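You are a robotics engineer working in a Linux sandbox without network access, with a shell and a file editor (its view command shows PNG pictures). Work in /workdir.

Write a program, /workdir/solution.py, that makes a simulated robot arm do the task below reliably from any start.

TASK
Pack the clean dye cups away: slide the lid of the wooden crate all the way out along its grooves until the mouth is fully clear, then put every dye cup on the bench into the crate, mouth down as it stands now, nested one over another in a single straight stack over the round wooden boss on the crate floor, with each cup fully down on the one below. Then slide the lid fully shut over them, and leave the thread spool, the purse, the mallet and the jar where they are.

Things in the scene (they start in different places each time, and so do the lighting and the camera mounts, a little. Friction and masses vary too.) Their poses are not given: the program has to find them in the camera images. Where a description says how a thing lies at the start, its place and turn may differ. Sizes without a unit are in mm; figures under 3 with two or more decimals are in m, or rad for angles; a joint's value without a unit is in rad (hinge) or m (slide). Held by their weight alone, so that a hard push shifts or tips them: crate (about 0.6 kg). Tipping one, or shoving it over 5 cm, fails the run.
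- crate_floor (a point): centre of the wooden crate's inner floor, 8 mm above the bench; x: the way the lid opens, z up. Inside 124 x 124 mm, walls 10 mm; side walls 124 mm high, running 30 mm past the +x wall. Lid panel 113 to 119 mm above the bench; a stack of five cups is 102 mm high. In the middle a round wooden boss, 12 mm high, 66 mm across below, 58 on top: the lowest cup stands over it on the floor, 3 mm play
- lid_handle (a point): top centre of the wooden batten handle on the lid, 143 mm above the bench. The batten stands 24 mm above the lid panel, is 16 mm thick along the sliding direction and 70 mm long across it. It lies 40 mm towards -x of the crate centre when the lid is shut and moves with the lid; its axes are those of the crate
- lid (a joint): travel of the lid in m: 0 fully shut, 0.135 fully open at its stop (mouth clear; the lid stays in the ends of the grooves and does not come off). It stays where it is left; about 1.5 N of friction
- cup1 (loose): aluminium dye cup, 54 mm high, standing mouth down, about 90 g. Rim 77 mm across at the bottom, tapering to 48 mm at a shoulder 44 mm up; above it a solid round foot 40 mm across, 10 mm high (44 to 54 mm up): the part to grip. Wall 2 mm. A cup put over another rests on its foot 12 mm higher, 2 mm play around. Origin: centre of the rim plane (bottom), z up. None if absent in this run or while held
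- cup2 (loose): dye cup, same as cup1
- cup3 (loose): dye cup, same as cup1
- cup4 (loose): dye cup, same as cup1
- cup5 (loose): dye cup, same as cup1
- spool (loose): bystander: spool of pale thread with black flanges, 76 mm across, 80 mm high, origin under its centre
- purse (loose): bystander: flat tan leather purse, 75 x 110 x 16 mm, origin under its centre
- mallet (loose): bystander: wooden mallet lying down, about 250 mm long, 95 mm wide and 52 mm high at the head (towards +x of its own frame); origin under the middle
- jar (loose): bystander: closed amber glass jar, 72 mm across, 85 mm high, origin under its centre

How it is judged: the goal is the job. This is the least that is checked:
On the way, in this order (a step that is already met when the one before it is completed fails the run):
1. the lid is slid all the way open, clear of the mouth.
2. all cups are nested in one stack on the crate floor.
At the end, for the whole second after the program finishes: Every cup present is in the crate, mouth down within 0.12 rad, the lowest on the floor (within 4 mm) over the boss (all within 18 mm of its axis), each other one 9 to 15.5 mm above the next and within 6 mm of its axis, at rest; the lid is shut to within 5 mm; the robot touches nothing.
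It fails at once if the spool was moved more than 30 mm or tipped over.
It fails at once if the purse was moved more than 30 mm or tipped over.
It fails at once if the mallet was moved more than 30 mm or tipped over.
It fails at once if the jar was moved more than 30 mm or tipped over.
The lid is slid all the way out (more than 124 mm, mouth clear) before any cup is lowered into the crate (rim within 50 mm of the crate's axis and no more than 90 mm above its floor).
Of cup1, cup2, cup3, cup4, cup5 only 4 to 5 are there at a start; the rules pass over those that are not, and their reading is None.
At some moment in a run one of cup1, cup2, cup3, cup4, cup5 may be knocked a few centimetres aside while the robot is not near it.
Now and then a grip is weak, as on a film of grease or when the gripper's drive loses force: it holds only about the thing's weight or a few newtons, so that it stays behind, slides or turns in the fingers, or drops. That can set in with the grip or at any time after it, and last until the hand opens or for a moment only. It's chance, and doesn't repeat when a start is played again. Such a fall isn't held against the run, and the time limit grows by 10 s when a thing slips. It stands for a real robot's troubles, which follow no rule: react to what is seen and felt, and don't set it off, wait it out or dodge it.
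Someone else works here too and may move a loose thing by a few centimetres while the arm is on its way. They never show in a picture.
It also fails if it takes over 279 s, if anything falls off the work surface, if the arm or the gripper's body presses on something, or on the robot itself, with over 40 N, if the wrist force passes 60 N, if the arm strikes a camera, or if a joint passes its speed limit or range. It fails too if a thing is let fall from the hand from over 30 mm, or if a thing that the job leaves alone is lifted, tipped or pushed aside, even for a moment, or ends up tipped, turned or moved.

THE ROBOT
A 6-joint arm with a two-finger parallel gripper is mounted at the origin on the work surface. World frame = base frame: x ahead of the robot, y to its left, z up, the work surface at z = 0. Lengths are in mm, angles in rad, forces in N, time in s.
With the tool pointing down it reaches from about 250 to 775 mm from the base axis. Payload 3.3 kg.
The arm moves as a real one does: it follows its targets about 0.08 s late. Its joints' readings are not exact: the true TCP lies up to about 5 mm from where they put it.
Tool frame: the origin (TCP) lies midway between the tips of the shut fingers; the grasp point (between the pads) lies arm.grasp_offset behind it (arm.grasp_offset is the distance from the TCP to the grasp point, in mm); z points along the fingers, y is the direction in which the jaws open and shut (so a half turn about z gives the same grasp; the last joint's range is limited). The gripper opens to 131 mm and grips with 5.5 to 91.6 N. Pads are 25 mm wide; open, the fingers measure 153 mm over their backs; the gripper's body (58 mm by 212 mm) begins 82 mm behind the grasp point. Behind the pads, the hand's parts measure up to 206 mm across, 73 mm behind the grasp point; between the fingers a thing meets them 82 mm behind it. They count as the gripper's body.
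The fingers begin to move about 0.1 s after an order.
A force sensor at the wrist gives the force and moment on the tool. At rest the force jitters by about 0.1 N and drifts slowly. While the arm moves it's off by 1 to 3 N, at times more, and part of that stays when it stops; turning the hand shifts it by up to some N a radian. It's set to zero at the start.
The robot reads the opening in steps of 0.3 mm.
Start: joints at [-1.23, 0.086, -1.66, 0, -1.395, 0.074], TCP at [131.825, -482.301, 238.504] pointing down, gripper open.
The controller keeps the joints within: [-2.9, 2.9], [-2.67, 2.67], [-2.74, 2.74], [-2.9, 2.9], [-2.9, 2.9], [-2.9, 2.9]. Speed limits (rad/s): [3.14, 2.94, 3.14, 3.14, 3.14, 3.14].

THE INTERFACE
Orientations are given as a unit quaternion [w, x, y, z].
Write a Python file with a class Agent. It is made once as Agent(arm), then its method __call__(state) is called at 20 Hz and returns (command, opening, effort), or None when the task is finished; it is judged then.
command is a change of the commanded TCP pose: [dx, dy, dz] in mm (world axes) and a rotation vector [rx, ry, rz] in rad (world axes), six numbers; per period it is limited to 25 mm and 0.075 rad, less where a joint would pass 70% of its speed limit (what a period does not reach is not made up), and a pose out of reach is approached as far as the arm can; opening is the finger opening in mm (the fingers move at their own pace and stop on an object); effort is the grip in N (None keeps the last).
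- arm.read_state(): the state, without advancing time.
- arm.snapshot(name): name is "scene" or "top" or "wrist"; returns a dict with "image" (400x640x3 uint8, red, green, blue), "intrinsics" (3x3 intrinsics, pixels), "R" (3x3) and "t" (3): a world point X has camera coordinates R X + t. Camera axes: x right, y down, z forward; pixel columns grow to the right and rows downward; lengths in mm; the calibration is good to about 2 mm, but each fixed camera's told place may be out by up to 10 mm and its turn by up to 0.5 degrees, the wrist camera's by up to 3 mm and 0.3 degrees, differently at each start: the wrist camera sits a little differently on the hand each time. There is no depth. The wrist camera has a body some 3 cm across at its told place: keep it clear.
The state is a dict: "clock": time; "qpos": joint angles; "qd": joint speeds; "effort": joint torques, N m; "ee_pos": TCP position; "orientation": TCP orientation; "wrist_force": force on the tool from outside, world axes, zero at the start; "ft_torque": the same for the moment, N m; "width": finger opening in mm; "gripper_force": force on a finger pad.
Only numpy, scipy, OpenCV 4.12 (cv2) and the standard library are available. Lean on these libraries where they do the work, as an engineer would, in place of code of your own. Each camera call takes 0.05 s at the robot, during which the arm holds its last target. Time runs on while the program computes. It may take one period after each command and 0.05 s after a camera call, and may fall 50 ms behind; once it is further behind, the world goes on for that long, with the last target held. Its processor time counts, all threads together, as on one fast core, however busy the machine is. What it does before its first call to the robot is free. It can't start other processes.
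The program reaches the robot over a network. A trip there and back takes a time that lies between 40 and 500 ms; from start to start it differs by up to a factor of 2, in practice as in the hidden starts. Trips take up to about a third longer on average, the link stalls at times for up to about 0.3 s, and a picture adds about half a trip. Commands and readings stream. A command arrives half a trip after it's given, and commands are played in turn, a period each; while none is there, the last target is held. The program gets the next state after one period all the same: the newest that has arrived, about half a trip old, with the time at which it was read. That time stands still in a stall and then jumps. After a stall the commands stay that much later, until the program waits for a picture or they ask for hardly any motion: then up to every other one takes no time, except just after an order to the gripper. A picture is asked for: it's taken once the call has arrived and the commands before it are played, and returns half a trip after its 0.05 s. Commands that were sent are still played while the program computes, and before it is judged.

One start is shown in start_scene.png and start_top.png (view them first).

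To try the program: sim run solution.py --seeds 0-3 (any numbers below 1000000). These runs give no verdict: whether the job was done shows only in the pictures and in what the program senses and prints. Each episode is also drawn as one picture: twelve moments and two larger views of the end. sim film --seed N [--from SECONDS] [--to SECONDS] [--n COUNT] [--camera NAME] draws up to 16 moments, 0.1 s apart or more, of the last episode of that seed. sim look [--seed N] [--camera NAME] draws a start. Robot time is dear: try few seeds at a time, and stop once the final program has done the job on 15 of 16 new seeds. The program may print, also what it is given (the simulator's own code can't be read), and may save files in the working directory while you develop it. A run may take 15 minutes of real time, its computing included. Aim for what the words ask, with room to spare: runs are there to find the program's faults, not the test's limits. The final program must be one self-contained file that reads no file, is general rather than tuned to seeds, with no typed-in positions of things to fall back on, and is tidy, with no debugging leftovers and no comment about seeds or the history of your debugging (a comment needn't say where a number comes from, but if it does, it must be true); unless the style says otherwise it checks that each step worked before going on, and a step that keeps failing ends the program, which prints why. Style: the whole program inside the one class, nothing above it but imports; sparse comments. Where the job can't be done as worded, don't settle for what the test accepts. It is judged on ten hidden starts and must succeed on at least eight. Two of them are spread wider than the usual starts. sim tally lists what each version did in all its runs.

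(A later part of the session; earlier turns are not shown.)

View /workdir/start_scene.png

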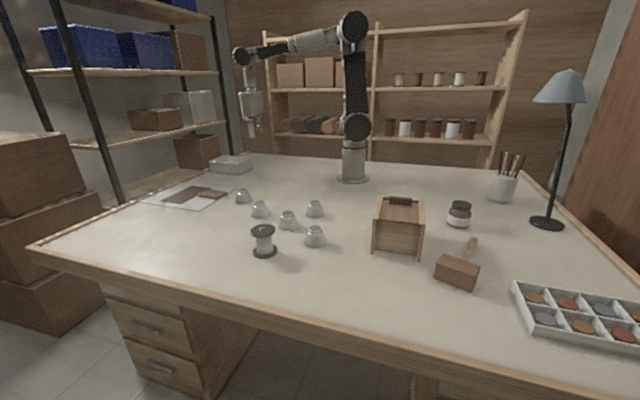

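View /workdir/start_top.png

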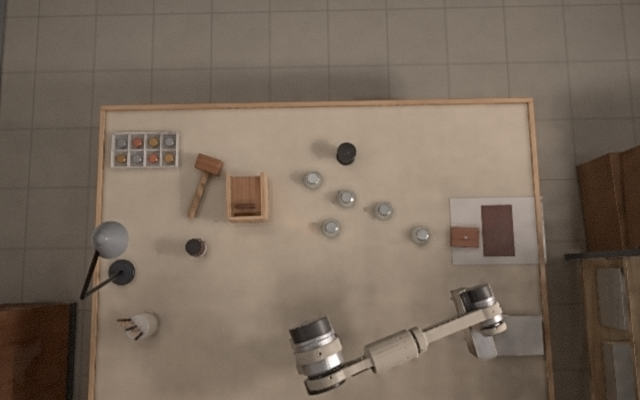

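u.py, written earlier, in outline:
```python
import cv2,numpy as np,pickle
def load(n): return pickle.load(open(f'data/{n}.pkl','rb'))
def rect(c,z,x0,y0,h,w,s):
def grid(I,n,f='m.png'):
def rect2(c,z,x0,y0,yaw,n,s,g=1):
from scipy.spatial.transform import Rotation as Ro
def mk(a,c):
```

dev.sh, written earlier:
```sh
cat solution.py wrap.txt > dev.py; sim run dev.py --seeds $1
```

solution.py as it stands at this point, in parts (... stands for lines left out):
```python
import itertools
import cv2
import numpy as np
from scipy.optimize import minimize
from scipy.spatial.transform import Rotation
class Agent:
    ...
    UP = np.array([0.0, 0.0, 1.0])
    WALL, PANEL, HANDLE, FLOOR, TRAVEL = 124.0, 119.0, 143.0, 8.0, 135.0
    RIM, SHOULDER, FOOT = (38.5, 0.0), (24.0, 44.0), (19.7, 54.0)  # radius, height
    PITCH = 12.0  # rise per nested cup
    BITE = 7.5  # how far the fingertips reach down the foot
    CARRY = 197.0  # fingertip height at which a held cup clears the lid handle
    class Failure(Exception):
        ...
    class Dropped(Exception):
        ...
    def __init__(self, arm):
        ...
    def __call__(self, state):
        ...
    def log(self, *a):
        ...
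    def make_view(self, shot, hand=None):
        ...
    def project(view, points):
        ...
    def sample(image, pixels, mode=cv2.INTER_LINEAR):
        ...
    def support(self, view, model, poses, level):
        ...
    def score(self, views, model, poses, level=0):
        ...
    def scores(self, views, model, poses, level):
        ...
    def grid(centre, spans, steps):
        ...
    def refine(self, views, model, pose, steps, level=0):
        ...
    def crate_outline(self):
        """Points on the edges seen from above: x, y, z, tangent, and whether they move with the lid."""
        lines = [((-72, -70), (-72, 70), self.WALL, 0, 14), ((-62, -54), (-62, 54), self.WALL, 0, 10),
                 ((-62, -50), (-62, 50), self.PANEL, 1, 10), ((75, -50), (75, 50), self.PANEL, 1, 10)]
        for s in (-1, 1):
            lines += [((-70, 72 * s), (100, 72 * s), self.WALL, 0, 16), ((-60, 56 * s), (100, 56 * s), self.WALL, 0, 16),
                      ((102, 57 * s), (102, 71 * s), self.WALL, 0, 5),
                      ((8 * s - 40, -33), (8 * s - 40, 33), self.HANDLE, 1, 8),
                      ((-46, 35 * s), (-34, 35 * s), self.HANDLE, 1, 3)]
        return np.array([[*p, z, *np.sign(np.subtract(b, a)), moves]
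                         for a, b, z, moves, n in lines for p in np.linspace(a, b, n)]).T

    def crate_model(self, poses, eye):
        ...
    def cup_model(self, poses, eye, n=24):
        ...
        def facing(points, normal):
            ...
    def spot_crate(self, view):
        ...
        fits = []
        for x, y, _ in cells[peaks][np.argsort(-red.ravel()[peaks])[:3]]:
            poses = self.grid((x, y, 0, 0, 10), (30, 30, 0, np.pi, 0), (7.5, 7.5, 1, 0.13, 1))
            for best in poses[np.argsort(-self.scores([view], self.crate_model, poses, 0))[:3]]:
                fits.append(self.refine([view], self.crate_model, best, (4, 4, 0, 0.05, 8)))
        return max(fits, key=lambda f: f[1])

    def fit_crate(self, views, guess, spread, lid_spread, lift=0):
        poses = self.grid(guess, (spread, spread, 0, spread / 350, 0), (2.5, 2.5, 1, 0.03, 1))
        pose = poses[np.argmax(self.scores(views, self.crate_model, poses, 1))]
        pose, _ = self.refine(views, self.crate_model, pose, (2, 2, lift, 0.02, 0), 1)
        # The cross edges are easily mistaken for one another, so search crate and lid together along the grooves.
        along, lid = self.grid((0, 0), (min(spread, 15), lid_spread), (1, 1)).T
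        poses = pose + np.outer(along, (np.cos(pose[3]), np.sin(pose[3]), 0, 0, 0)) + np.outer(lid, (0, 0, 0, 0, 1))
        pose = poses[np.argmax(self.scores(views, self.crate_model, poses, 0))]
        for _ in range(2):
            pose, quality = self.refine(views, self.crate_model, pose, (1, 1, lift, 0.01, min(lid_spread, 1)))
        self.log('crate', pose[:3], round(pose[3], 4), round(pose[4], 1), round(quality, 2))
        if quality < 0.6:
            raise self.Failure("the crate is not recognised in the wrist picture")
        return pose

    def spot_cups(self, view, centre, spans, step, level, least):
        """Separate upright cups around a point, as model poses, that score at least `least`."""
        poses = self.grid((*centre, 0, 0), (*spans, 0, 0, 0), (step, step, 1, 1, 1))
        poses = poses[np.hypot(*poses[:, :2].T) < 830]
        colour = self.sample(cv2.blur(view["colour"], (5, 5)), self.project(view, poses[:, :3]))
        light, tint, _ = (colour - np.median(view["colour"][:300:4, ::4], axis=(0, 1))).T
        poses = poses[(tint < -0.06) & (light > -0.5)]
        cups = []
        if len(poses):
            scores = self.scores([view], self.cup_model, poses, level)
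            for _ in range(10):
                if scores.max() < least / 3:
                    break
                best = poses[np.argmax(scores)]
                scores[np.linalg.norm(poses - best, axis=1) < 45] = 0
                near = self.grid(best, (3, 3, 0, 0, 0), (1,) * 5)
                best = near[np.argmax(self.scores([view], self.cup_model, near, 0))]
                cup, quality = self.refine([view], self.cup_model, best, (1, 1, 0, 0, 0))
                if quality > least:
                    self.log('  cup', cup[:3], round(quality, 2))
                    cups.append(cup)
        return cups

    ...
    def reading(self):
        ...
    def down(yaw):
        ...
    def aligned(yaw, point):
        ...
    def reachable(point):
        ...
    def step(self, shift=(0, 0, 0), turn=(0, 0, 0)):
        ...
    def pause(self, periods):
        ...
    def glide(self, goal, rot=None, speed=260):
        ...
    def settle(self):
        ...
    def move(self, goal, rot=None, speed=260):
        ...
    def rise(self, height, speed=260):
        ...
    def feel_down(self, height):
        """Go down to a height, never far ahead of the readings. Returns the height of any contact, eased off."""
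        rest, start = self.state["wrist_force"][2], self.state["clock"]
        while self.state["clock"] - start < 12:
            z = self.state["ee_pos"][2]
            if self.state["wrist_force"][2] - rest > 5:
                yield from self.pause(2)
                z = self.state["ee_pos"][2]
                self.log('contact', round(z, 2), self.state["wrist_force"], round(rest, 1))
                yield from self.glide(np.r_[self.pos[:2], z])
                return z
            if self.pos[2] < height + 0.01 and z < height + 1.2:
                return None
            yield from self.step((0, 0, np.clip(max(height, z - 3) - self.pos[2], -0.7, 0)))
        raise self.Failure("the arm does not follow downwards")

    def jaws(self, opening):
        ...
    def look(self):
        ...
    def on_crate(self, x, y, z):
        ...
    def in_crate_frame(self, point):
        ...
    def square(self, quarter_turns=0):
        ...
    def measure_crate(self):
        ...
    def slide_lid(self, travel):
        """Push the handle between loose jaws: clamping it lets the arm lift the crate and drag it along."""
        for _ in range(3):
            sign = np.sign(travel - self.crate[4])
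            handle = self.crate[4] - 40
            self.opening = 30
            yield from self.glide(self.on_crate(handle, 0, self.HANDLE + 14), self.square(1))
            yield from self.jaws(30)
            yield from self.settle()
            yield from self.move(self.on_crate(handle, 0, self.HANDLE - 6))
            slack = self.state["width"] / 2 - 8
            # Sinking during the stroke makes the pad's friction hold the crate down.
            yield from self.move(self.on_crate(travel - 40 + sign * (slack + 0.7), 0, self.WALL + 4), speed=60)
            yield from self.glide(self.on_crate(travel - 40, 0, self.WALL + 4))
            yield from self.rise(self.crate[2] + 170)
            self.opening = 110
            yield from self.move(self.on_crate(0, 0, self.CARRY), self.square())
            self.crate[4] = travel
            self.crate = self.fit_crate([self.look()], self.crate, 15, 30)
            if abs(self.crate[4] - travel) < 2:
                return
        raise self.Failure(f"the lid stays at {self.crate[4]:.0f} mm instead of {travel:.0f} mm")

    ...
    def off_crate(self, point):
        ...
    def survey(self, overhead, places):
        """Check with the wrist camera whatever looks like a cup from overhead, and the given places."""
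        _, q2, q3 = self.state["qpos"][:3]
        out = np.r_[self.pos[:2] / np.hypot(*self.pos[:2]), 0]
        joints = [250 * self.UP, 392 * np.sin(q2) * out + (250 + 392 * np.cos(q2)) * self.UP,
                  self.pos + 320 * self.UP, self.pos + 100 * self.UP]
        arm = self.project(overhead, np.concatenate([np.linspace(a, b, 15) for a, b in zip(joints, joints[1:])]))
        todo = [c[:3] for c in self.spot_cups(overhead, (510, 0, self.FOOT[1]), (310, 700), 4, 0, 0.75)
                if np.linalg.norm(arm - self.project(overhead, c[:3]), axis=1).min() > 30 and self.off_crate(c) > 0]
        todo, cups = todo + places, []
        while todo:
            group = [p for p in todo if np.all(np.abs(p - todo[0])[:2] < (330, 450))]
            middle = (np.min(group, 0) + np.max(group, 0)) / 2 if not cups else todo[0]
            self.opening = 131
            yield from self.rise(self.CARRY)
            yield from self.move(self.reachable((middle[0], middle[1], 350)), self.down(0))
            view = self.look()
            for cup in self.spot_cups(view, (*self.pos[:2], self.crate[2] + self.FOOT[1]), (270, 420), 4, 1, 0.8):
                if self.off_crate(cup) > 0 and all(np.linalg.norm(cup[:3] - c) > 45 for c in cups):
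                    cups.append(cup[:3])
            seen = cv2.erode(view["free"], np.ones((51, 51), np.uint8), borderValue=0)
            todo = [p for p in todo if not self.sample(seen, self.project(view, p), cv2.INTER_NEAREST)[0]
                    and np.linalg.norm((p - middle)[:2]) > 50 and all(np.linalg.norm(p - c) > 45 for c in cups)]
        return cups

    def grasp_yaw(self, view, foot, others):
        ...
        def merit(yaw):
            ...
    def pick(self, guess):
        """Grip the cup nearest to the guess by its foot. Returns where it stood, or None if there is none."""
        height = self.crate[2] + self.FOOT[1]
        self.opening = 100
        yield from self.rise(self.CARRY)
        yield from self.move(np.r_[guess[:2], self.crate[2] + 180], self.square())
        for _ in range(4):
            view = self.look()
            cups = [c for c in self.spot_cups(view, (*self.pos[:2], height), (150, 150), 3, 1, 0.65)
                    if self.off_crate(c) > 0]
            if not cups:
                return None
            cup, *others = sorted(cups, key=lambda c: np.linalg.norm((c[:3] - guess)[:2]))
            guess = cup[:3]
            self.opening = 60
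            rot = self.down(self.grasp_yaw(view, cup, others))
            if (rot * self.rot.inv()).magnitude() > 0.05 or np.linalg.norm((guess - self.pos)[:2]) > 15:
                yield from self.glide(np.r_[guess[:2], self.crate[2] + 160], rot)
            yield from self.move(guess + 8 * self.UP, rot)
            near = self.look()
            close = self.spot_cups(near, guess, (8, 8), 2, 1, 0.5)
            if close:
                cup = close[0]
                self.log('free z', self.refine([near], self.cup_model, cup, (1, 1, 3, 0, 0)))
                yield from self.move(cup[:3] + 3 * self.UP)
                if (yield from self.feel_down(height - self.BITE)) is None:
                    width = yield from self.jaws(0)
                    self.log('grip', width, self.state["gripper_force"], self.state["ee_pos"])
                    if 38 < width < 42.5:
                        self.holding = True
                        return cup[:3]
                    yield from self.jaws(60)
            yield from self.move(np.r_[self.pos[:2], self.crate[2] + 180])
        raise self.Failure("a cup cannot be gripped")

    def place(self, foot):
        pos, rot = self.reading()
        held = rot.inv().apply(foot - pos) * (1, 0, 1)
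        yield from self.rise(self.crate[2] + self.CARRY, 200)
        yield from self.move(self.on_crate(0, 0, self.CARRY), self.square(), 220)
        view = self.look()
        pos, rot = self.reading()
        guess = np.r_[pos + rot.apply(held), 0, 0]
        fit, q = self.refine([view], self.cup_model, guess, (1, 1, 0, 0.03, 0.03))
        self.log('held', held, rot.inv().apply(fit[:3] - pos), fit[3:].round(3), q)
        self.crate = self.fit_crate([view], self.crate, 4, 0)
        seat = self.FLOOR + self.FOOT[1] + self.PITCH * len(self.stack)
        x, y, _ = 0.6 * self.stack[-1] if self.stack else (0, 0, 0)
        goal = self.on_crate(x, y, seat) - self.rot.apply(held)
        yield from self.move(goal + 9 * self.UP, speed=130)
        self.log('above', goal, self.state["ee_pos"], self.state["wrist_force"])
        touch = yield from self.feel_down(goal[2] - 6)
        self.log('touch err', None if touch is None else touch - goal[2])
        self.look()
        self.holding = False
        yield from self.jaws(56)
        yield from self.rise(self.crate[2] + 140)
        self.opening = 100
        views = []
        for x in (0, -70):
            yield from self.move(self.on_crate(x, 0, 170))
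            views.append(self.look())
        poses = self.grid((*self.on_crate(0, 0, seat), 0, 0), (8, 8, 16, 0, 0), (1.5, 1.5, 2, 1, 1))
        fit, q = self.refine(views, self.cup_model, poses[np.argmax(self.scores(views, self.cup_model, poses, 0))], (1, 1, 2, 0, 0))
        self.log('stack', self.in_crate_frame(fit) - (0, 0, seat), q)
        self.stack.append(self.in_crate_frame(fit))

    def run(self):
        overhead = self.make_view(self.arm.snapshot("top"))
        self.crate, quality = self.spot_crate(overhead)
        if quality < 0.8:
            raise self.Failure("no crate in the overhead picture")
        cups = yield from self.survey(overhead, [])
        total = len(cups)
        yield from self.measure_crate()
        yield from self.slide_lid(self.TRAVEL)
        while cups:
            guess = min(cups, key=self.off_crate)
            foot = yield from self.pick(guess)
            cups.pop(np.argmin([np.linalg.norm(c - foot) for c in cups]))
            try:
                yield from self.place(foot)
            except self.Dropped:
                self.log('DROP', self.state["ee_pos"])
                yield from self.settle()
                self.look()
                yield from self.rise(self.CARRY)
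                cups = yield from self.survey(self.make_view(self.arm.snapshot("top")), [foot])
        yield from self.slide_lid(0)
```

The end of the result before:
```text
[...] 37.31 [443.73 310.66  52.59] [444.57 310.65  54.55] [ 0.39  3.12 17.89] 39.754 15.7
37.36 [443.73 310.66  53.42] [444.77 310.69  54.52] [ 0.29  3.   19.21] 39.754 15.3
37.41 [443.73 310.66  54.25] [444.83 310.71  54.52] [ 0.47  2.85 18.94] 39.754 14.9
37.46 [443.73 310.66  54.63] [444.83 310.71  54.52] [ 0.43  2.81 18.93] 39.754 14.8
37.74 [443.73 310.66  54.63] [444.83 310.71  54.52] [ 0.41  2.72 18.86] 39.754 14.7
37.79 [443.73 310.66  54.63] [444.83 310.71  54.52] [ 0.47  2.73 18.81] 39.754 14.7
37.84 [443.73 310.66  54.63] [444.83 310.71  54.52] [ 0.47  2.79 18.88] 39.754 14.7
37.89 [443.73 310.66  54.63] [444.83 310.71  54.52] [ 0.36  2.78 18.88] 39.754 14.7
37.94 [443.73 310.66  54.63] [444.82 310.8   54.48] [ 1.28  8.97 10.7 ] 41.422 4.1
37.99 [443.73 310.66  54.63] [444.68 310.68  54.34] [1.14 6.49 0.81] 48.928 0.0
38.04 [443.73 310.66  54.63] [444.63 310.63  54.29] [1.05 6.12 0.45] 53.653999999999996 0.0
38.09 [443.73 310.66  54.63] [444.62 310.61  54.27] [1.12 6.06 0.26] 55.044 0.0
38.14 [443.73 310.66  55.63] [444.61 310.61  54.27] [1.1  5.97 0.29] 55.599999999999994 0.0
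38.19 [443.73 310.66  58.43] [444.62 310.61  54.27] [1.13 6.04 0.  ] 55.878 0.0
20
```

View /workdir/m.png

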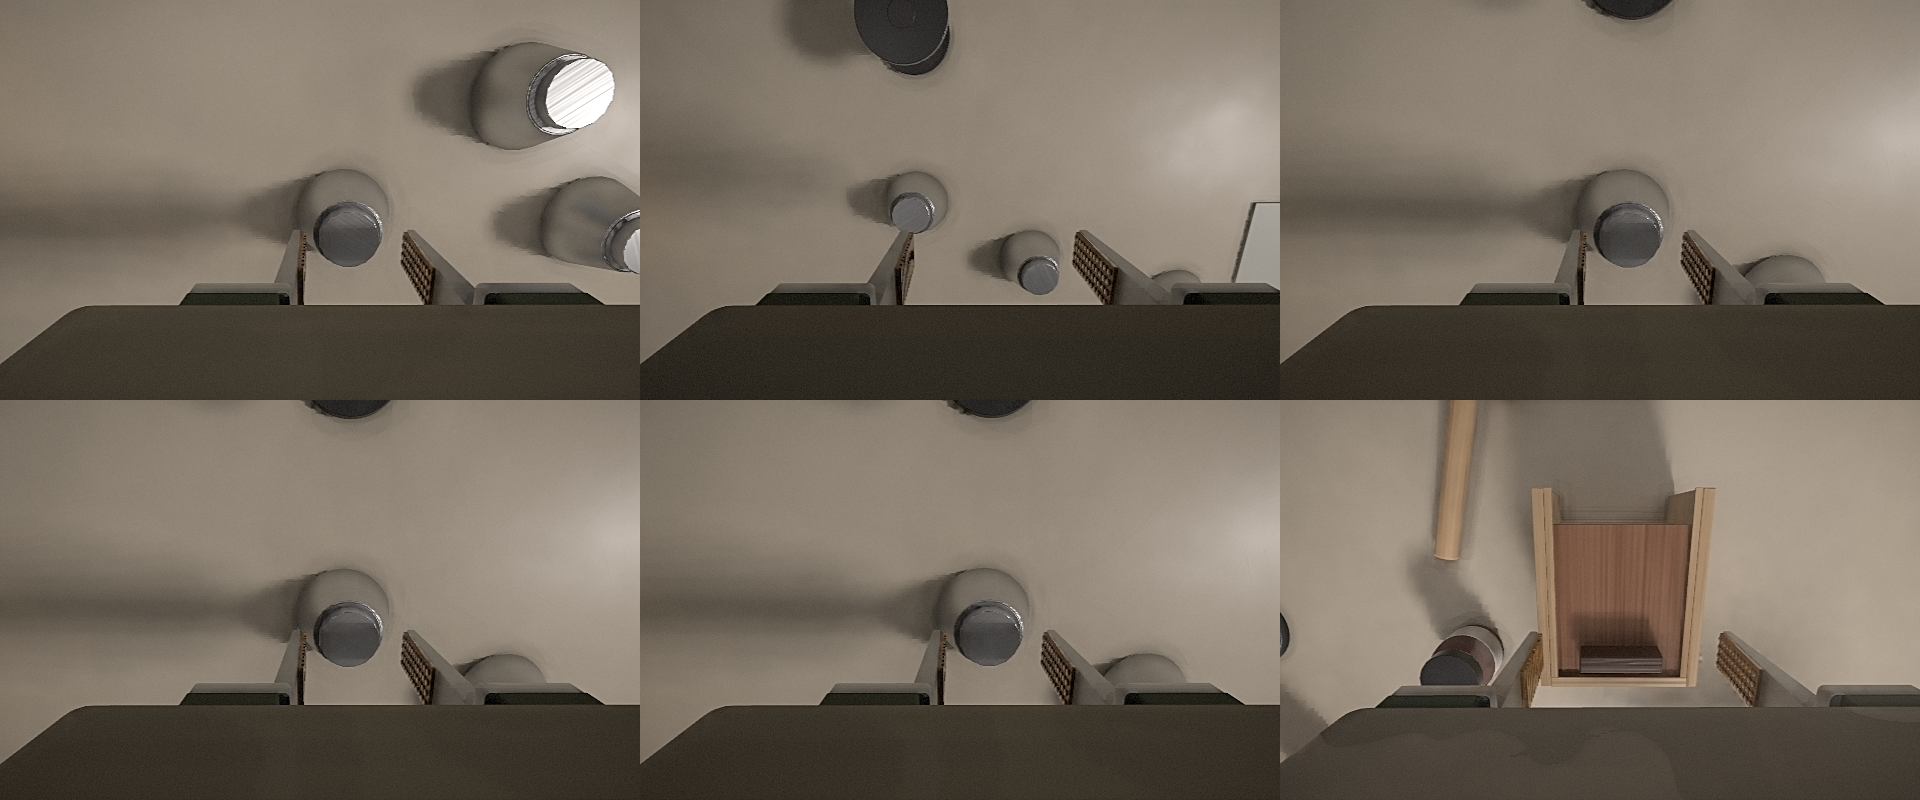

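```bash
cd /workdir; cat > t6.py <<'E'
from u import *
from solution import Agent
a=Agent(None);a.log=lambda *x:0
ns=np.cumsum([0,14,10,10,10,16,16,5,8,3,16,16,5,8,3]);O=a.outline.copy();I=[]
print('backO backI lidR lidF | Lout Lin Lend hR hL | Rout Rin Rend hF hR')
for n,ids in (('r630_129',(3,4,5,6,-1)),('r437_329',(4,5,6,-1)),('r607_295',(4,5,6,-1)),('r519_307',(4,5,6,-1)),('r561_319',(3,4,5))):
  P,L=load(n)
  for i in ids:
    c=P[i];a.mount=c['mount'];v=mk(a,c);a.outline=O;f=a.fit_crate([v],c['crate'],6,12,2);out=[]
    for k in range(14):
        ds=np.arange(-3,3.01,.25);S=[]
        for d in ds:
            o=O[:,ns[k]:ns[k+1]].copy();o[0 if o[4,0] else 1]+=d;a.outline=o;S.append(a.score([v],a.crate_model,f)[0])
        out.append(ds[np.argmax(S)] if max(S)>.5 else np.nan)
    a.outline=O;print(n,i,(f-c['crate'])[:3],f[4].round(1),np.array(out))
    if (n,i) in (('r630_129',5),('r630_129',6),('r437_329',-1)): I.append(draw(a,c,v,[(a.crate_model,f)],3)[150:950,660:1400])
grid(I,3)
E
python3 t6.py
```

View /workdir/m.png

```text
backO backI lidR lidF | Lout Lin Lend hR hL | Rout Rin Rend hF hR
r630_129 3 [-0.03  0.09  0.02] 16.2 [-0.5  -0.25  0.    0.    1.   -1.    0.5  -3.    0.    0.25 -0.5   0.75  0.   -1.75]
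r630_129 4 [ 2.27 -2.09 -1.07] 15.3 [-1.5   1.5   0.    0.5   0.5  -1.     nan  2.   -3.   -0.5   1.    0.    0.25 -0.25]
r630_129 5 [-0.31 -1.34  0.3 ] 125.3 [-0.25 -0.25 -0.25   nan  1.    0.25  0.75 -2.25 -0.75  1.5   0.5   0.75  2.25 -1.5 ]
r630_129 6 [-0.08  0.49  0.17] 136.0 [-0.25  0.25  0.25   nan  0.5  -0.75  1.25  1.25 -2.    0.75  0.    0.25 -0.25 -1.75]
r630_129 -1 [0.22 0.08 0.72] 0.2 [ 0.    0.   -2.75  0.    0.5  -1.    0.75 -3.    0.5   0.   -0.25  0.75  0.    0.25]
r437_329 4 [ 0.29 -0.09  0.77] 4.4 [-0.25 -0.5   1.5   0.75  1.25  0.    0.   -1.    0.25 -0.25  0.   -1.    0.    0.5 ]
r437_329 5 [-0.99 -3.22 -0.1 ] 5.6 [ 0.25 -0.25  1.5   0.25  0.5  -0.75   nan  0.5  -1.25 -1.    0.    1.   -0.75 -1.5 ]
r437_329 6 [-0.23 -0.34 -0.13] 133.8 [ 0.   -0.5   0.     nan  1.    0.    0.25  0.5   0.   -0.5   0.   -0.75 -0.5  -1.75]
r437_329 -1 [-0.13  0.19  0.82] -2.0 [ 0.25  0.   -0.75  1.75  1.    0.    0.   -1.25   nan -0.75 -0.25  0.75  0.75 -0.25]
r607_295 4 [-0.21  0.6  -0.05] 12.2 [-0.25 -0.5   0.25 -0.5   0.25 -1.    1.    0.25 -1.75  0.5   0.    1.25  0.75  0.25]
r607_295 5 [ 2.44 -1.74  0.48] 11.9 [-0.5  -0.5   0.5  -0.25  1.    0.     nan  1.25 -3.   -0.25  0.75  0.5  -0.25 -1.  ]
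r607_295 6 [ 0.67 -0.75  1.1 ] 134.2 [ 0.    0.   -0.5    nan  0.75 -0.25  0.    0.   -1.25  0.5   0.    0.    0.25 -1.5 ]
r607_295 -1 [-0.53  0.02  0.98] 0.6 [ 0.   -0.25 -3.   -0.25  0.75 -0.25  0.5  -3.    2.    0.5   0.    0.5  -0.5   0.5 ]
r519_307 4 [ 0.38 -0.2   0.15] 19.2 [-1.   -2.   -0.5   0.    0.5  -0.25  0.    0.75  1.    1.25  0.5   0.    0.25 -1.25]
r519_307 5 [1.33 0.87 0.69] 19.3 [-0.5   1.75  0.5   0.    0.5  -0.5    nan  2.25  1.25  0.    0.5   0.5   0.25 -0.25]
r519_307 6 [ 0.09 -0.33  0.28] 134.3 [-0.75  0.25  0.     nan  0.25 -0.75  0.    2.    0.25 -1.    0.25  0.    0.25  0.25]
r519_307 -1 [-0.41 -0.23 -1.46] -0.2 [-0.25 -0.25 -2.5   0.    0.25 -0.5   0.75 -3.    0.   -0.5   0.25  0.75  0.5  -1.25]
r561_319 3 [0.34 0.36 0.74] 1.3 [-0.25 -0.75 -3.    0.    1.75  0.    0.25 -1.    1.75 -0.5   0.    0.25  0.   -1.75]
r561_319 4 [-0.61  0.77  0.79] 0.4 [ 0.25  0.   -0.25  0.75  1.75 -0.5    nan  3.   -1.5  -0.25  0.25  0.    0.25 -0.75]
r561_319 5 [-0.2  -1.58 -1.97] 134.8 [-0.75 -1.    0.     nan  2.    0.25  1.    2.    2.25  0.5  -0.25  1.25 -0.5  -0.25]
```

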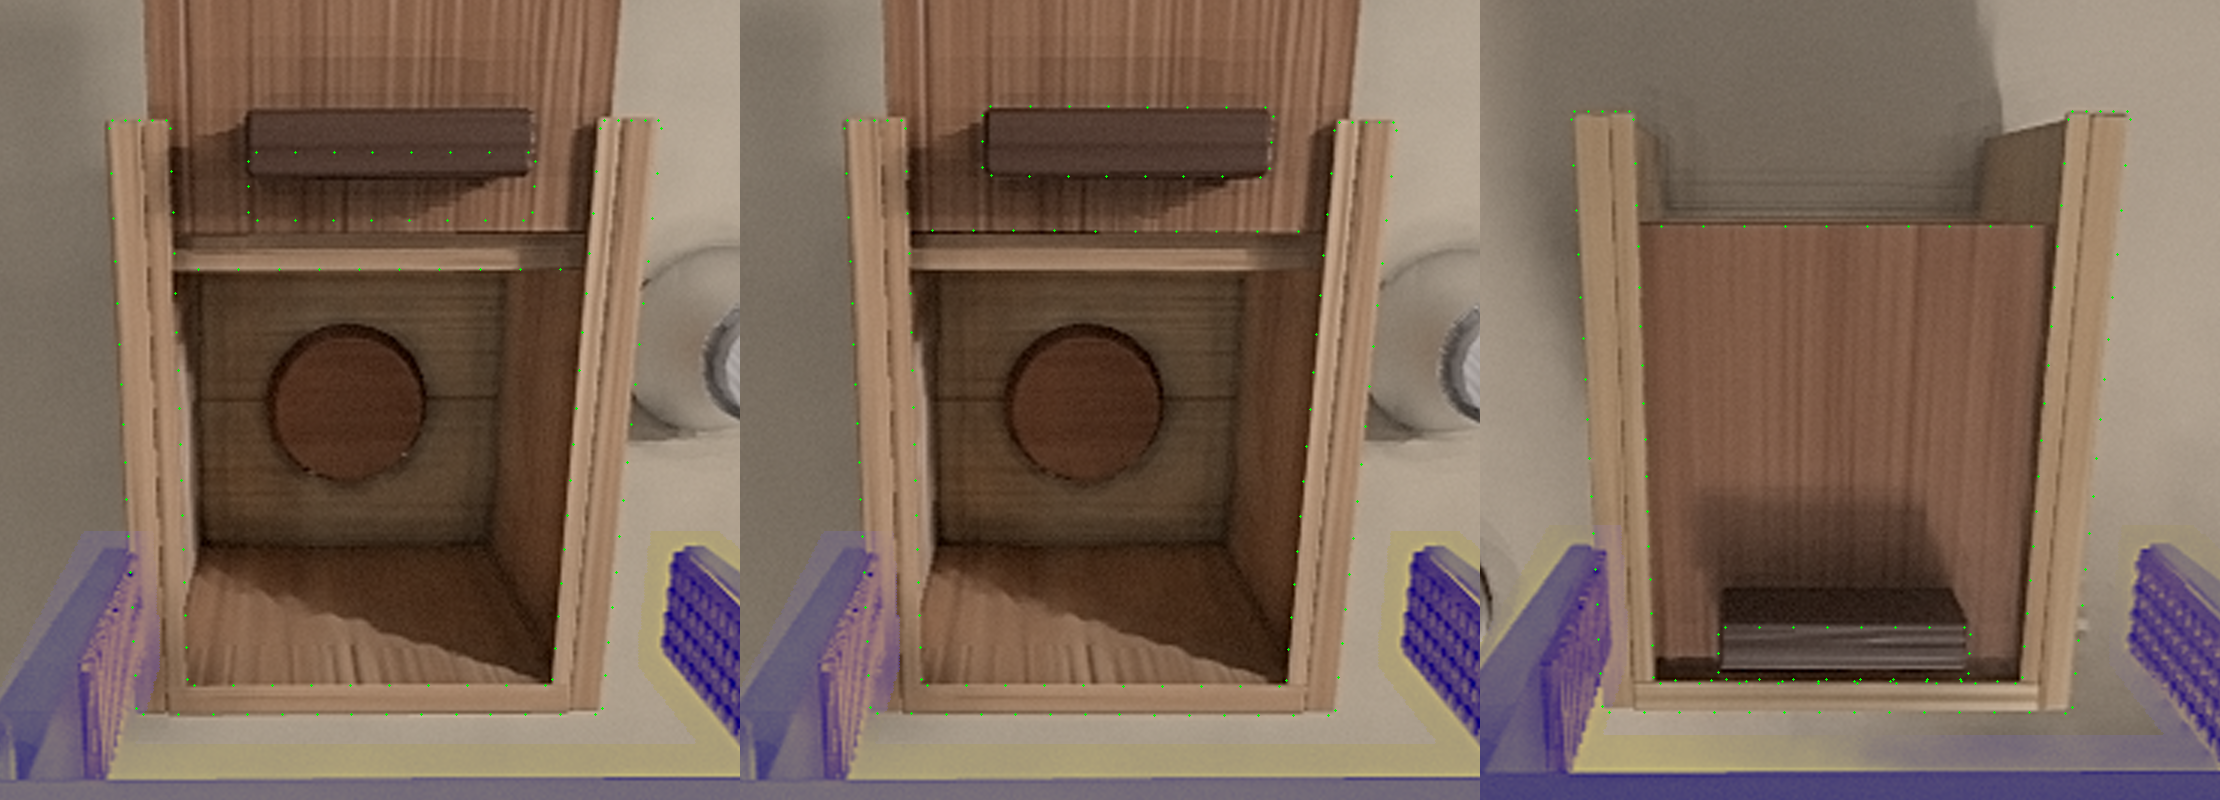

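```bash
cd /workdir; python3 - <<'E'
s=open('solution.py').read()
s=s.replace('''((-62, -50), (-62, 50), self.PANEL, 1, 10), ((75, -50), (75, 50), self.PANEL, 1, 10)]''','''((75, -50), (75, 50), self.PANEL, 1, 16)]''')
s=s.replace("self.HANDLE, 1, 8)","self.HANDLE, 1, 10)").replace("self.HANDLE, 1, 3)","self.HANDLE, 1, 4)").replace("((-46, 35 * s), (-34, 35 * s)","((-47, 35 * s), (-33, 35 * s)")
open('solution.py','w').write(s)
E
cat > t7.py <<'E'
from u import *
from solution import Agent
a=Agent(None);a.log=lambda *x:0
for n,ids in (('r630_129',(2,3,4,5,6,-1)),('r437_329',(3,4,5,6,-1)),('r607_295',(3,4,5,6,-1)),('r519_307',(3,4,5,6,-1)),('r561_319',(2,3,4,5))):
  P,L=load(n)
  for i in ids:
    c=P[i];a.mount=c['mount'];v=mk(a,c);f=a.fit_crate([v],c['crate'],35 if i==ids[0] else 15,30,2 if i in ids[:3] else 0)
    G=a.grid(f,(0,0,0,0,30),(1,1,1,1,.5));S=a.scores([v],a.crate_model,G,0);far=abs(G[:,4]-f[4])>4
    print(n,i,f,'margin',(S.max()-S[far].max()).round(2),G[far][S[far].argmax(),4].round())
  last=None
  for s in L:
    if s['holding']:
        g=round(s['gripper_force'])
        if last is None or abs(g-last)>1: print('(%.1f z%d: %d)'%(s['clock'],s['ee_pos'][2],g),end=' ');last=g
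    elif last: print();last=None
E
python3 t7.py
```

```text
r630_129 2 [624.57 130.46   2.93  -0.28  15.99] margin 0.23 24.0
r630_129 3 [624.35 130.65   2.68  -0.28  16.44] margin 0.26 24.0
r630_129 4 [626.8  128.52   1.85  -0.29  16.07] margin 0.24 2.0
r630_129 5 [626.28 129.86   3.35  -0.28 118.84] margin 0.02 136.0
r630_129 6 [626.33 129.92   3.35  -0.29 121.08] margin 0.03 97.0
r630_129 -1 [626.16 130.42   3.35  -0.28   0.42] margin 0.18 11.0
(33.4 z50: 20) 
(49.3 z50: 20) 
(65.7 z50: 20) 
(82.9 z50: 20) 
(100.0 z50: 20) (107.2 z103: 22) (107.3 z103: 24) 
r437_329 3 [442.53 313.38   3.84   0.18   4.13] margin 0.23 -4.0
r437_329 4 [442.71 313.27   3.91   0.18   4.43] margin 0.3 -4.0
r437_329 5 [441.58 310.16   3.27   0.18   5.18] margin 0.33 -11.0
r437_329 6 [443.48 310.83   3.1    0.18 133.66] margin 0.04 121.0
r437_329 -1 [442.43 310.45   3.1    0.19  -2.08] margin 0.28 10.0
(30.1 z49: 16) 
(49.0 z49: 20) 
(70.0 z49: 20) (78.8 z78: 22) (78.8 z78: 24) (79.0 z78: 26) 
(91.4 z49: 20) 
r607_295 3 [592.1  292.94   1.85  -0.25  11.84] margin 0.29 20.0
r607_295 4 [591.69 293.14   1.1   -0.25  12.21] margin 0.27 18.0
r607_295 5 [594.39 291.3    1.6   -0.25  12.18] margin 0.27 -0.0
r607_295 6 [594.75 292.9    3.43  -0.24 135.1 ] margin 0.02 121.0
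r607_295 -1 [594.76 292.61   3.43  -0.24   0.28] margin 0.19 10.0
(32.3 z50: 20) 
(50.7 z50: 16) (50.8 z50: 14) 
(70.7 z50: 20) 
(91.7 z50: 20) 
(114.4 z50: 20) 
r519_307 3 [524.11 316.57   3.35  -0.1   19.39] margin 0.28 26.0
r519_307 4 [524.38 316.2    3.02  -0.1   19.35] margin 0.41 26.0
r519_307 5 [525.42 317.61   4.58  -0.1   18.47] margin 0.24 6.0
r519_307 6 [525.02 317.47   3.28  -0.11 134.41] margin 0.0 121.0
r519_307 -1 [524.98 317.32   4.76  -0.1   -1.35] margin 0.19 10.0
(30.2 z50: 20) 
(48.6 z50: 20) 
(68.2 z51: 20) 
(88.7 z51: 20) 
r561_319 2 [561.82 332.05   3.34  -0.     0.94] margin 0.3 18.0
r561_319 3 [561.96 332.31   4.38  -0.     1.52] margin 0.26 18.0
r561_319 4 [561.4  332.64   3.71   0.     1.16] margin 0.13 -12.0
r561_319 5 [562.06 331.34   3.33   0.   120.7 ] margin 0.0 96.0
(28.1 z50: 20)
```

```bash
cd /workdir; cat > t8.py <<'E'
from u import *
from solution import Agent
a=Agent(None);a.log=lambda *x:0
for n,i in (('r630_129',5),('r437_329',6),('r607_295',6),('r519_307',6),('r561_319',5),('r437_329',-1),('r630_129',-1)):
    P,L=load(n);c=P[i];a.mount=c['mount'];v=mk(a,c);a.crate=c['crate']
    X=np.array([[a.on_crate(a.crate[4]-40+d,y,143) for y in range(-28,29,4)] for d in range(-36,25,4)])
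    C=a.sample(v['colour'],a.project(v,X)).mean(1)-np.median(v['colour'][:300],axis=(0,1));print(n);print(C[:,0]);print(C[:,1]);print(C[:,2]-.55*C[:,1])
E
python3 t8.py
```

```text
r630_129
[-0.58 -0.77 -0.01 -0.47 -0.43 -0.54 -0.69 -1.06 -0.6  -0.72 -0.58 -0.7  -0.33 -0.27 -0.24 -0.21]
[0.63 0.87 0.43 0.67 0.66 0.73 0.71 0.87 0.42 0.52 0.44 0.73 0.68 0.66 0.65 0.66]
[-0.04 -0.07  0.01 -0.01  0.04  0.05  0.05  0.07  0.13  0.12  0.12  0.09  0.06  0.05  0.05  0.05]
r437_329
[-0.6  -0.76 -0.12 -0.32 -0.5  -0.52 -0.63 -0.49 -0.61 -0.82 -0.71 -0.79 -0.76 -0.72 -0.65 -0.61]
[0.64 0.95 0.48 0.56 0.67 0.69 0.72 0.31 0.25 0.36 0.31 0.54 0.65 0.65 0.62 0.63]
[-0.1  -0.14 -0.04 -0.03  0.05  0.07  0.07  0.08  0.1   0.11  0.11  0.08  0.08  0.07  0.08  0.08]
r607_295
[-0.45 -0.48  0.05 -0.01 -0.97 -0.31 -0.41 -0.85 -0.58 -0.55 -0.56 -0.67 -0.34 -0.26 -0.25 -0.21]
[0.61 0.68 0.44 0.47 1.47 0.7  0.67 0.77 0.42 0.38 0.39 0.66 0.69 0.65 0.67 0.67]
[-0.07 -0.08 -0.03 -0.03  0.09  0.02  0.03  0.05  0.13  0.13  0.14  0.09  0.02  0.03  0.03  0.03]
r519_307
[-0.6  -0.88 -0.22 -0.66 -0.59 -0.67 -0.85 -0.77 -0.47 -0.63 -0.55 -0.3  -0.32 -0.3  -0.23 -0.2 ]
[0.55 0.95 0.44 0.69 0.71 0.75 0.76 0.39 0.24 0.34 0.29 0.43 0.65 0.66 0.63 0.62]
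[-0.03 -0.07 -0.   -0.03 -0.    0.01  0.01  0.07  0.11  0.12  0.11  0.06  0.02  0.02  0.02  0.02]
r561_319
[-0.55 -0.66  0.   -0.11 -0.47 -0.43 -0.48 -0.74 -0.44 -0.46 -0.45 -0.74 -0.41 -0.38 -0.31 -0.31]
[0.62 0.8  0.45 0.48 0.71 0.57 0.53 0.69 0.35 0.35 0.33 0.62 0.49 0.51 0.47 0.5 ]
[-0.05 -0.07 -0.03 -0.04  0.02  0.07  0.08  0.09  0.13  0.13  0.13  0.1   0.08  0.08  0.08  0.08]
r437_329
[-0.02 -0.03 -0.03 -0.02 -0.04 -0.21 -0.24 -1.74 -0.32 -0.78 -0.62 -1.13 -1.26 -1.3  -1.   -0.88]
[-0.04 -0.03 -0.03 -0.02  0.19  0.4   0.32  1.11 -0.03  0.18  0.11  0.47  0.62  0.67  0.59  0.59]
[ 0.01  0.01  0.01  0.01 -0.01 -0.04 -0.    0.22  0.09  0.1   0.1   0.1   0.09  0.07  0.07  0.07]
r630_129
[ 0.06  0.06  0.06  0.07 -0.34 -0.21 -0.11 -1.14 -0.94 -1.02 -0.94 -1.03 -1.23 -1.27 -0.64 -0.54]
[-0.01 -0.01 -0.   -0.    0.44  0.51  0.34  0.98  0.52  0.6   0.54  0.64  0.71  0.82  0.7   0.74]
[-0.   -0.   -0.    0.   -0.01  0.01  0.02  0.04  0.13  0.13  0.12  0.12  0.13  0.11  0.06  0.04]
```

```bash
cd /workdir; python3 - <<'E'
s=open('solution.py').read()
s=s.replace('''        pose = poses[np.argmax(self.scores(views, self.crate_model, poses, 0))]
        for _''','''        pose = poses[np.argmax(self.scores(views, self.crate_model, poses, 0) + 4 * self.handle_hue(views[0], poses))]
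        for _''')
s=s.replace('''    def fit_crate(''','''    def handle_hue(self, view, poses):
        """How far the colour where each pose puts the handle leans from orange wood to the handle's purple."""
        x, y = self.grid((-40, 0), (5, 24), (5, 8)).T
        px, py, pz, yaw, lid = poses.T[..., None]
        xy = px + 1j * py + np.exp(1j * yaw) * (x + lid + 1j * y)
        points = np.stack([xy.real, xy.imag, pz + self.HANDLE + 0 * x], -1)
        return self.sample(view["colour"], self.project(view, points)).mean(1) @ (0, -0.7, 1)

    def fit_crate(''')
open('solution.py','w').write(s)
E
sed -i 's/S=a.scores(\[v\],a.crate_model,G,0)/S=a.scores([v],a.crate_model,G,0)+4*a.handle_hue(v,G)/' t7.py; python3 t7.py | grep margin
```

```text
r630_129 2 [624.57 130.46   2.93  -0.28  15.99] margin 0.23 24.0
r630_129 3 [624.35 130.65   2.68  -0.28  16.44] margin 0.25 24.0
r630_129 4 [626.8  128.52   1.85  -0.29  16.07] margin 0.48 22.0
r630_129 5 [626.22 129.95   3.35  -0.28 136.1 ] margin 0.36 132.0
r630_129 6 [626.12 130.3    3.35  -0.28 136.13] margin 0.34 132.0
r630_129 -1 [626.06 130.32   3.35  -0.28   0.62] margin 0.24 11.0
r437_329 3 [442.53 313.38   3.84   0.18   4.13] margin 0.35 9.0
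r437_329 4 [442.71 313.27   3.91   0.18   4.43] margin 0.45 9.0
r437_329 5 [441.58 310.16   3.27   0.18   5.18] margin 0.5 10.0
r437_329 6 [443.48 310.83   3.1    0.18 133.66] margin 0.23 139.0
r437_329 -1 [442.43 310.45   3.1    0.19  -2.08] margin 0.49 3.0
r607_295 3 [592.1  292.94   1.85  -0.25  11.84] margin 0.31 18.0
r607_295 4 [591.69 293.14   1.1   -0.25  12.21] margin 0.25 18.0
r607_295 5 [594.39 291.3    1.6   -0.25  12.18] margin 0.49 8.0
r607_295 6 [594.75 292.9    3.43  -0.24 135.1 ] margin 0.39 140.0
r607_295 -1 [594.76 292.61   3.43  -0.24   0.28] margin 0.28 8.0
r519_307 3 [524.11 316.57   3.35  -0.1   19.39] margin 0.34 25.0
r519_307 4 [524.38 316.2    3.02  -0.1   19.35] margin 0.48 26.0
r519_307 5 [525.42 317.61   4.58  -0.1   18.47] margin 0.44 23.0
r519_307 6 [525.02 317.47   3.28  -0.11 134.41] margin 0.44 130.0
r519_307 -1 [524.98 317.32   4.76  -0.1   -1.35] margin 0.28 3.0
r561_319 2 [561.82 332.05   3.34  -0.     0.94] margin 0.59 8.0
r561_319 3 [561.96 332.31   4.38  -0.     1.52] margin 0.59 6.0
r561_319 4 [561.4  332.64   3.71   0.     1.16] margin 0.44 -12.0
r561_319 5 [561.66 331.46   3.33   0.   135.86] margin 0.3 131.0
```

```bash
cd /workdir; python3 - <<'E'
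s=open('solution.py').read()
def rep(a,b):
    global s
    assert s.count(a)==1,(a,s.count(a)); s=s.replace(a,b)
rep('def spot_cups(self, view, centre, spans, step, level, least):','def spot_cups(self, view, centre, spans, step, least, level=1, darkest=-1.0):')
rep('(light > -0.5)','(light > darkest)')
rep('(310, 700), 4, 0, 0.75)','(310, 620), 4, 0.7, 0, -0.5)')
rep('(270, 420), 4, 1, 0.8)','(270, 420), 4, 0.8)')
rep('(150, 150), 3, 1, 0.65)','(150, 150), 3, 0.7)')
rep('(8, 8), 2, 1, 0.5)','(8, 8), 2, 0.6, darkest=-2)')
rep('''        todo, cups = todo + places, []
        while todo:
            group = [p for p in todo if np.all(np.abs(p - todo[0])[:2] < (330, 450))]
            middle = (np.min(group, 0) + np.max(group, 0)) / 2 if not cups else todo[0]
''','''        todo, cups, middle = todo + places, [], None
        while todo:
            middle = np.median(todo, axis=0) if middle is None else todo[0]
''')
rep('self.reachable((middle[0], middle[1], 350))','self.reachable((middle[0], min(middle[1], 400), 350))')
rep('''np.r_[self.pos[:2], z])
''','''np.r_[self.pos[:2], z + 0.8])
''')
rep('abs(self.crate[4] - travel) < 2:','sign * (travel - self.crate[4]) < 2.5:')
rep("""                self.log('free z', self.refine([near], self.cup_model, cup, (1, 1, 3, 0, 0)))\n""","")
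s=s[:s.index('    def place(')]+'''    def place(self, foot):
        """Carry the gripped cup to the crate and lower it until it is felt to rest on the stack."""
        pos, rot = self.reading()
        held = rot.inv().apply(foot - pos) * (1, 0, 1)
        yield from self.rise(self.crate[2] + self.CARRY, 200)
        yield from self.move(self.on_crate(0, 0, self.CARRY), self.square(), 220)
        view = self.look()
        pos, rot = self.reading()
        guess = np.r_[pos + rot.apply(held), 0, 0]
        fit, q = self.refine([view], self.cup_model, guess, (1, 1, 0, 0.03, 0.03))
        self.log('held', held, rot.inv().apply(fit[:3] - pos), fit[3:].round(3), q)
        self.crate = self.fit_crate([view], self.crate, 4, 0)
        x, y, _ = 0.5 * self.stack[-1] if self.stack else (0, 0, 0)
        goal = self.on_crate(x, y, self.seat()) - self.rot.apply(held)
        yield from self.move(goal + 10 * self.UP, speed=130)
        touch = yield from self.feel_down(goal[2] - 6)
        self.log('touch err', None if touch is None else touch - goal[2])
        self.holding = False
        yield from self.jaws(56)

    def seat(self):
        """Height of the next cup's foot once it is fully down."""
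        return self.FLOOR + self.FOOT[1] + self.PITCH * len(self.stack)

    def crate_views(self):
        """Two pictures into the crate, each registered on its walls."""
        yield from self.rise(self.crate[2] + 170)
        self.opening, views = 110, []
        for x in (0, -70):
            yield from self.move(self.on_crate(x, 0, 180), self.square())
            views.append(self.look())
            seen = self.fit_crate(views[-1:], self.crate, 5 if x else 15, 0)
            if not x:
                self.crate = seen
            views[-1]["eye"] += self.crate[:3] - seen[:3]
        return views

    def check_stack(self, views):
        """True if the stack has grown by a well seated cup, False if it is as it was, None if it is disturbed."""
        poses = self.grid((*self.on_crate(0, 0, self.seat() - 4), 0, 0), (8, 8, 14, 0, 0), (1.5, 1.5, 2, 1, 1))
        best = poses[np.argmax(self.scores(views, self.cup_model, poses, 0))]
        fit, quality = self.refine(views, self.cup_model, best, (1, 1, 2, 0, 0))
        foot = self.in_crate_frame(fit)
        self.log('stack', foot - (0, 0, self.seat()), round(quality, 2))
        if quality > 0.95 and abs(foot[2] - self.seat()) < 5:
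            self.stack.append(foot)
            return True
        return False

    def run(self):
        overhead = self.make_view(self.arm.snapshot("top"))
        self.crate, quality = self.spot_crate(overhead)
        if quality < 0.8:
            raise self.Failure("no crate in the overhead picture")
        cups = yield from self.survey(overhead, [])
        total = len(cups)
        yield from self.measure_crate()
        yield from self.slide_lid(self.TRAVEL)
        places = []
        for _ in range(14):
            if len(self.stack) == 5:
                break
            if not cups:
                cups = yield from self.survey(self.make_view(self.arm.snapshot("top")), places)
                total, places = max(total, len(self.stack) + len(cups)), []
                if not cups:
                    break
            guess = min(cups, key=self.off_crate)
            foot = yield from self.pick(guess)
            if foot is None:
                cups, places = [], places + cups
                continue
            cups.pop(np.argmin([np.linalg.norm(c - foot) for c in cups]))
            try:
                yield from self.place(foot)
            except self.Dropped:
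                self.log('DROP', self.state["ee_pos"])
                yield from self.settle()
            lost = np.r_[self.pos[:2], foot[2]]
            if self.off_crate(lost) > 100 or not self.check_stack((yield from self.crate_views())):
                cups, places = [], places + cups + [lost]
        if len(self.stack) < max(total, 4):
            raise self.Failure(f"only {len(self.stack)} cups could be packed")
        yield from self.slide_lid(0)
'''
open('solution.py','w').write(s)
E
cat > t9.py <<'E'
from u import *
from solution import Agent
import glob
a=Agent(None)
for f in glob.glob('data/r*.pkl'):
    P,L=pickle.load(open(f,'rb'))
    for i,c in enumerate(P):
        if c['name']=='wrist' and (i<3 or abs(c['st']['ee_pos'][2]-183)<2):
            a.mount=c['mount'];v=mk(a,c);S=[];a.log=lambda *x:S.append((int(x[1][0]),int(x[1][1]),float(x[2])))
            a.spot_cups(v,(*c['st']['ee_pos'][:2],57),(270,420),4,.45,darkest=-3);print(f[5:13],i,S)
E
python3 t9.py; rm data/r*.txt; sh dev.sh 3-5;sh dev.sh 7-9;  grep -E "DROP|mount|touch err|stack|unsett" data/r*.txt | cut -c6-
```

```text
r519_307 1 [(505, -198, 1.34), (554, -375, 1.45), (623, -243, 1.38), (810, -34, 0.56), (410, -97, 0.83), (782, -73, 0.55)]
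r519_307 2 [(624, -243, 1.3), (508, -198, 1.03), (782, -67, 0.51)]
r519_307 7 [(428, -31, 1.55), (507, -194, 1.38), (556, -371, 0.74)]
r519_307 13 [(508, -196, 1.49), (624, -241, 1.37), (555, -373, 1.31)]
r519_307 19 [(624, -241, 1.41), (791, -54, 0.93), (555, -374, 0.74), (803, -14, 0.52)]
r561_319 1 [(518, -74, 1.6), (594, -184, 1.45), (499, -255, 1.39), (445, -446, 1.41), (385, -212, 1.48)]
r561_319 2 []
r561_319 6 [(598, -183, 1.37), (501, -254, 1.3), (506, -53, 1.34)]
r561_319 12 [(501, -254, 1.4), (573, -115, 1.25)]
r561_319 14 [(573, -114, 1.27), (501, -255, 0.83), (448, -443, 0.54)]
r561_319 16 [(573, -115, 1.44), (501, -255, 0.94)]
r561_319 18 [(573, -113, 1.37), (500, -255, 0.89), (448, -443, 0.51)]
r437_329 1 [(683, -146, 1.36), (588, -386, 1.21), (408, -354, 1.4), (509, 4, 1.31), (796, -51, 0.55)]
r437_329 2 [(684, -147, 1.28), (590, -386, 1.17), (509, 4, 1.16), (775, -88, 0.45)]
r437_329 7 [(686, -149, 1.33), (511, 3, 1.35)]
r437_329 13 [(684, -149, 1.38), (790, -53, 0.46)]
r437_329 19 [(368, -298, 1.23), (588, -389, 0.93)]
r437_329 25 [(587, -389, 1.25)]
r630_129 1 [(590, -251, 1.25), (604, -22, 1.42), (587, -127, 1.39), (455, -270, 1.27), (452, -159, 1.28)]
r630_129 2 [(607, -21, 1.48), (591, -126, 1.33), (456, -156, 1.31)]
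r630_129 7 [(594, -251, 1.38), (456, -270, 1.26), (608, -21, 1.35), (590, -127, 1.26)]
r630_129 13 [(591, -127, 1.29), (527, -240, 0.87), (455, -159, 0.81), (782, -82, 0.46)]
r630_129 19 [(526, -241, 1.2), (455, -158, 1.31), (455, -271, 1.13)]
r630_129 25 [(526, -241, 1.3), (792, -77, 0.86), (455, -271, 0.65)]
r630_129 31 [(454, -271, 1.35)]
r607_295 1 [(601, -132, 1.63), (513, -468, 1.41), (528, -211, 1.49), (454, -107, 1.53), (433, -309, 1.53)]
r607_295 2 [(431, -308, 1.13)]
r607_295 7 [(605, -131, 1.39), (533, -209, 1.12), (784, -107, 0.48)]
r607_295 13 [(437, -306, 1.67), (533, -209, 1.4), (459, -104, 1.44)]
r607_295 19 [(488, -431, 1.49), (533, -210, 1.33), (454, -315, 0.79)]
r607_295 25 [(453, -316, 1.38), (487, -430, 1.41)]
r607_295 31 [(486, -431, 1.33)]
seed 3: ran (126.91 s, 2.16 s of it while the program computed)
  peaks (forces smoothed over 0.04 s; joint_speed as a share of its limit): {'wrist_N': 18.96, 'joint_speed': 0.42}; upsets: ['cup1 was moved 25 mm at 22.7 s', 'cup5 knocked at 28.8 s']
  printed:
    r562_319
    Done: 5 cups packed, lid shut.
seed 4: ran (108.23 s, 1.84 s of it while the program computed)
  peaks (forces smoothed over 0.04 s; joint_speed as a share of its limit): {'wrist_N': 28.63, 'joint_speed': 0.44}
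  printed:
    r433_173
    Done: 5 cups packed, lid shut.
seed 5: ran (122.53 s, 1.71 s of it while the program computed)
  peaks (forces smoothed over 0.04 s; joint_speed as a share of its limit): {'wrist_N': 17.07, 'joint_speed': 0.41}; upsets: ['cup5 knocked at 48.5 s']
  printed:
    r603_190
    Done: 5 cups packed, lid shut.
seed 3 drawn, picture: /workdir/pics/film_14_3.png
seed 4 drawn, picture: /workdir/pics/film_14_4.png
seed 5 drawn, picture: /workdir/pics/film_14_5.png
3 run
seed 7: ran (97.22 s, 1.7 s of it while the program computed)
  peaks (forces smoothed over 0.04 s; joint_speed as a share of its limit): {'wrist_N': 17.12, 'joint_speed': 0.42}; upsets: ['cup3 knocked at 34.0 s']
  printed:
    r563_180
    Done: 4 cups packed, lid shut.
seed 8: ran (122.24 s, 2.01 s of it while the program computed)
  peaks (forces smoothed over 0.04 s; joint_speed as a share of its limit): {'wrist_N': 19.4, 'joint_speed': 0.41}; upsets: ['cup4 knocked at 13.5 s', 'cup1 was moved 16 mm at 38.7 s']
  printed:
    r524_216
    Done: 5 cups packed, lid shut.
seed 9: ran (127.68 s, 1.68 s of it while the program computed)
  peaks (forces smoothed over 0.04 s; joint_speed as a share of its limit): {'wrist_N': 21.79, 'joint_speed': 0.41}; upsets: ['cup1 was moved 22 mm at 24.4 s', 'cup5 knocked at 33.9 s']
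  printed:
    r515_279
    Done: 5 cups packed, lid shut.
seed 7 drawn, picture: /workdir/pics/film_17_7.png
seed 8 drawn, picture: /workdir/pics/film_17_8.png
seed 9 drawn, picture: /workdir/pics/film_17_9.png
3 run
r433_173.txt:11.8 #4 mount [-0.56 -0.21 -4.28] [441.92 175.91   2.94  -0.25  12.52]
r433_173.txt:32.1 #8 touch err -0.8541464884414793
r433_173.txt:35.0 #10 stack [-1.82 -0.39 -3.9 ] 1.42
r433_173.txt:46.7 #13 touch err -0.41730736671769364
r433_173.txt:49.5 #15 stack [-0.57 -1.02 -1.94] 1.61
r433_173.txt:62.7 #18 touch err -0.6942783562187174
r433_173.txt:65.5 #20 stack [ 0.23 -0.96 -2.29] 1.6
r433_173.txt:77.4 #23 touch err 3.521736812863338
r433_173.txt:80.1 #25 stack [ 0.65 -1.04 -0.12] 1.66
r433_173.txt:94.4 #28 touch err -0.8816691542746184
r433_173.txt:97.1 #30 stack [ 1.78 -0.56 -0.08] 1.53
r515_279.txt:13.1 #4 mount [-0.7  -1.39  0.07] [498.32 277.73   3.12   0.1   14.06]
r515_279.txt:35.0 #8 touch err -0.0729675474689131
r515_279.txt:38.3 #10 stack [-0.22 -1.2  -2.4 ] 1.42
r515_279.txt:53.3 #13 touch err -0.4631450966801367
r515_279.txt:56.5 #15 stack [ 1.15 -1.67 -4.39] 1.63
r515_279.txt:72.2 #18 touch err -0.020805455602683764
r515_279.txt:75.3 #20 stack [ 1.05 -1.33 -2.09] 1.66
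r515_279.txt:91.4 #23 touch err -2.935598872162842
r515_279.txt:94.5 #25 stack [ 1.55 -3.19 -1.79] 1.48
r515_279.txt:113.0 #28 touch err -0.42660072596228815
r515_279.txt:116.2 #30 stack [ 2.61 -2.12 -2.14] 1.4
r524_216.txt:12.6 #4 mount [ 0.87  0.84 -0.48] [525.05 222.09   3.13   0.1   17.03]
r524_216.txt:33.0 #8 touch err -3.0941838422596675
r524_216.txt:36.2 #10 stack [-0.6  -1.44 -4.86] 1.61
r524_216.txt:50.9 #13 touch err -0.017814591679552905
r524_216.txt:54.1 #15 stack [-0.18 -1.48 -3.22] 1.75
r524_216.txt:69.1 #18 touch err 0.17471475914332757
r524_216.txt:72.1 #20 stack [-0.31 -1.4  -1.89] 1.86
r524_216.txt:87.3 #23 touch err 3.905420019603781
r524_216.txt:90.3 #25 stack [-0.21 -1.27 -2.55] 1.81
r524_216.txt:107.8 #28 touch err -0.30392706537037384
r524_216.txt:110.8 #30 stack [-0.28 -1.66 -3.3 ] 1.67
r562_319.txt:13.2 #4 mount [-0.16  0.11  0.12] [561.86 332.24   3.31   0.     1.11]
r562_319.txt:35.3 #8 touch err 0.18977342242701667
r562_319.txt:38.4 #10 stack [-1.23 -0.76 -3.5 ] 1.37
r562_319.txt:53.8 #13 touch err 0.012640758334981683
r562_319.txt:57.1 #15 stack [-1.15 -1.43 -4.87] 1.48
r562_319.txt:72.6 #18 touch err 0.4053841559581315
r562_319.txt:75.6 #20 stack [-0.61 -0.99 -0.93] 1.55
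r562_319.txt:91.3 #23 touch err 0.13140355779205493
r562_319.txt:94.4 #25 stack [-0.78 -0.18 -0.16] 1.58
r562_319.txt:112.5 #28 touch err -0.11226632100517975
r562_319.txt:115.6 #30 stack [ 0.62 -0.39 -2.33] 1.48
r563_180.txt:12.2 #4 mount [ 0.55  0.97 -0.9 ] [560.59 184.57   3.18  -0.18   6.12]
r563_180.txt:30.7 #8 touch err -0.04387538510581379
r563_180.txt:33.6 #10 stack [-0.06 -1.43 -3.26] 1.51
r563_180.txt:46.9 #13 touch err -0.5076504001306432
r563_180.txt:49.7 #15 stack [ 0.81 -1.93 -1.75] 1.8
r563_180.txt:64.4 #18 touch err 0.11019715919300666
r563_180.txt:67.1 #20 stack [ 1.54 -2.11 -0.04] 1.81
r563_180.txt:83.0 #23 touch err -2.9761188514685557
r563_180.txt:85.8 #25 stack [ 0.61 -2.07 -0.06] 1.72
r603_190.txt:13.1 #4 mount [-2.48 -0.69 -2.39] [607.35 192.36   3.3   -0.15   0.92]
r603_190.txt:34.4 #8 touch err -0.33670772398181725
r603_190.txt:37.9 #10 stack [-0.8  -1.14 -3.22] 1.5
r603_190.txt:50.6 #13 touch err 0.21794549093405635
r603_190.txt:54.1 #15 stack [ 0.34 -0.86 -2.58] 1.66
r603_190.txt:69.4 #18 touch err -0.4058537213618649
r603_190.txt:72.8 #20 stack [ 1.45 -0.57  0.08] 1.75
r603_190.txt:87.5 #23 touch err 0.1757522655811954
r603_190.txt:90.8 #25 stack [ 2.04 -0.55 -1.43] 1.57
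r603_190.txt:107.9 #28 touch err -0.3899762405705758
r603_190.txt:111.0 #30 stack [ 2.74 -0.87 -0.07] 1.56
```

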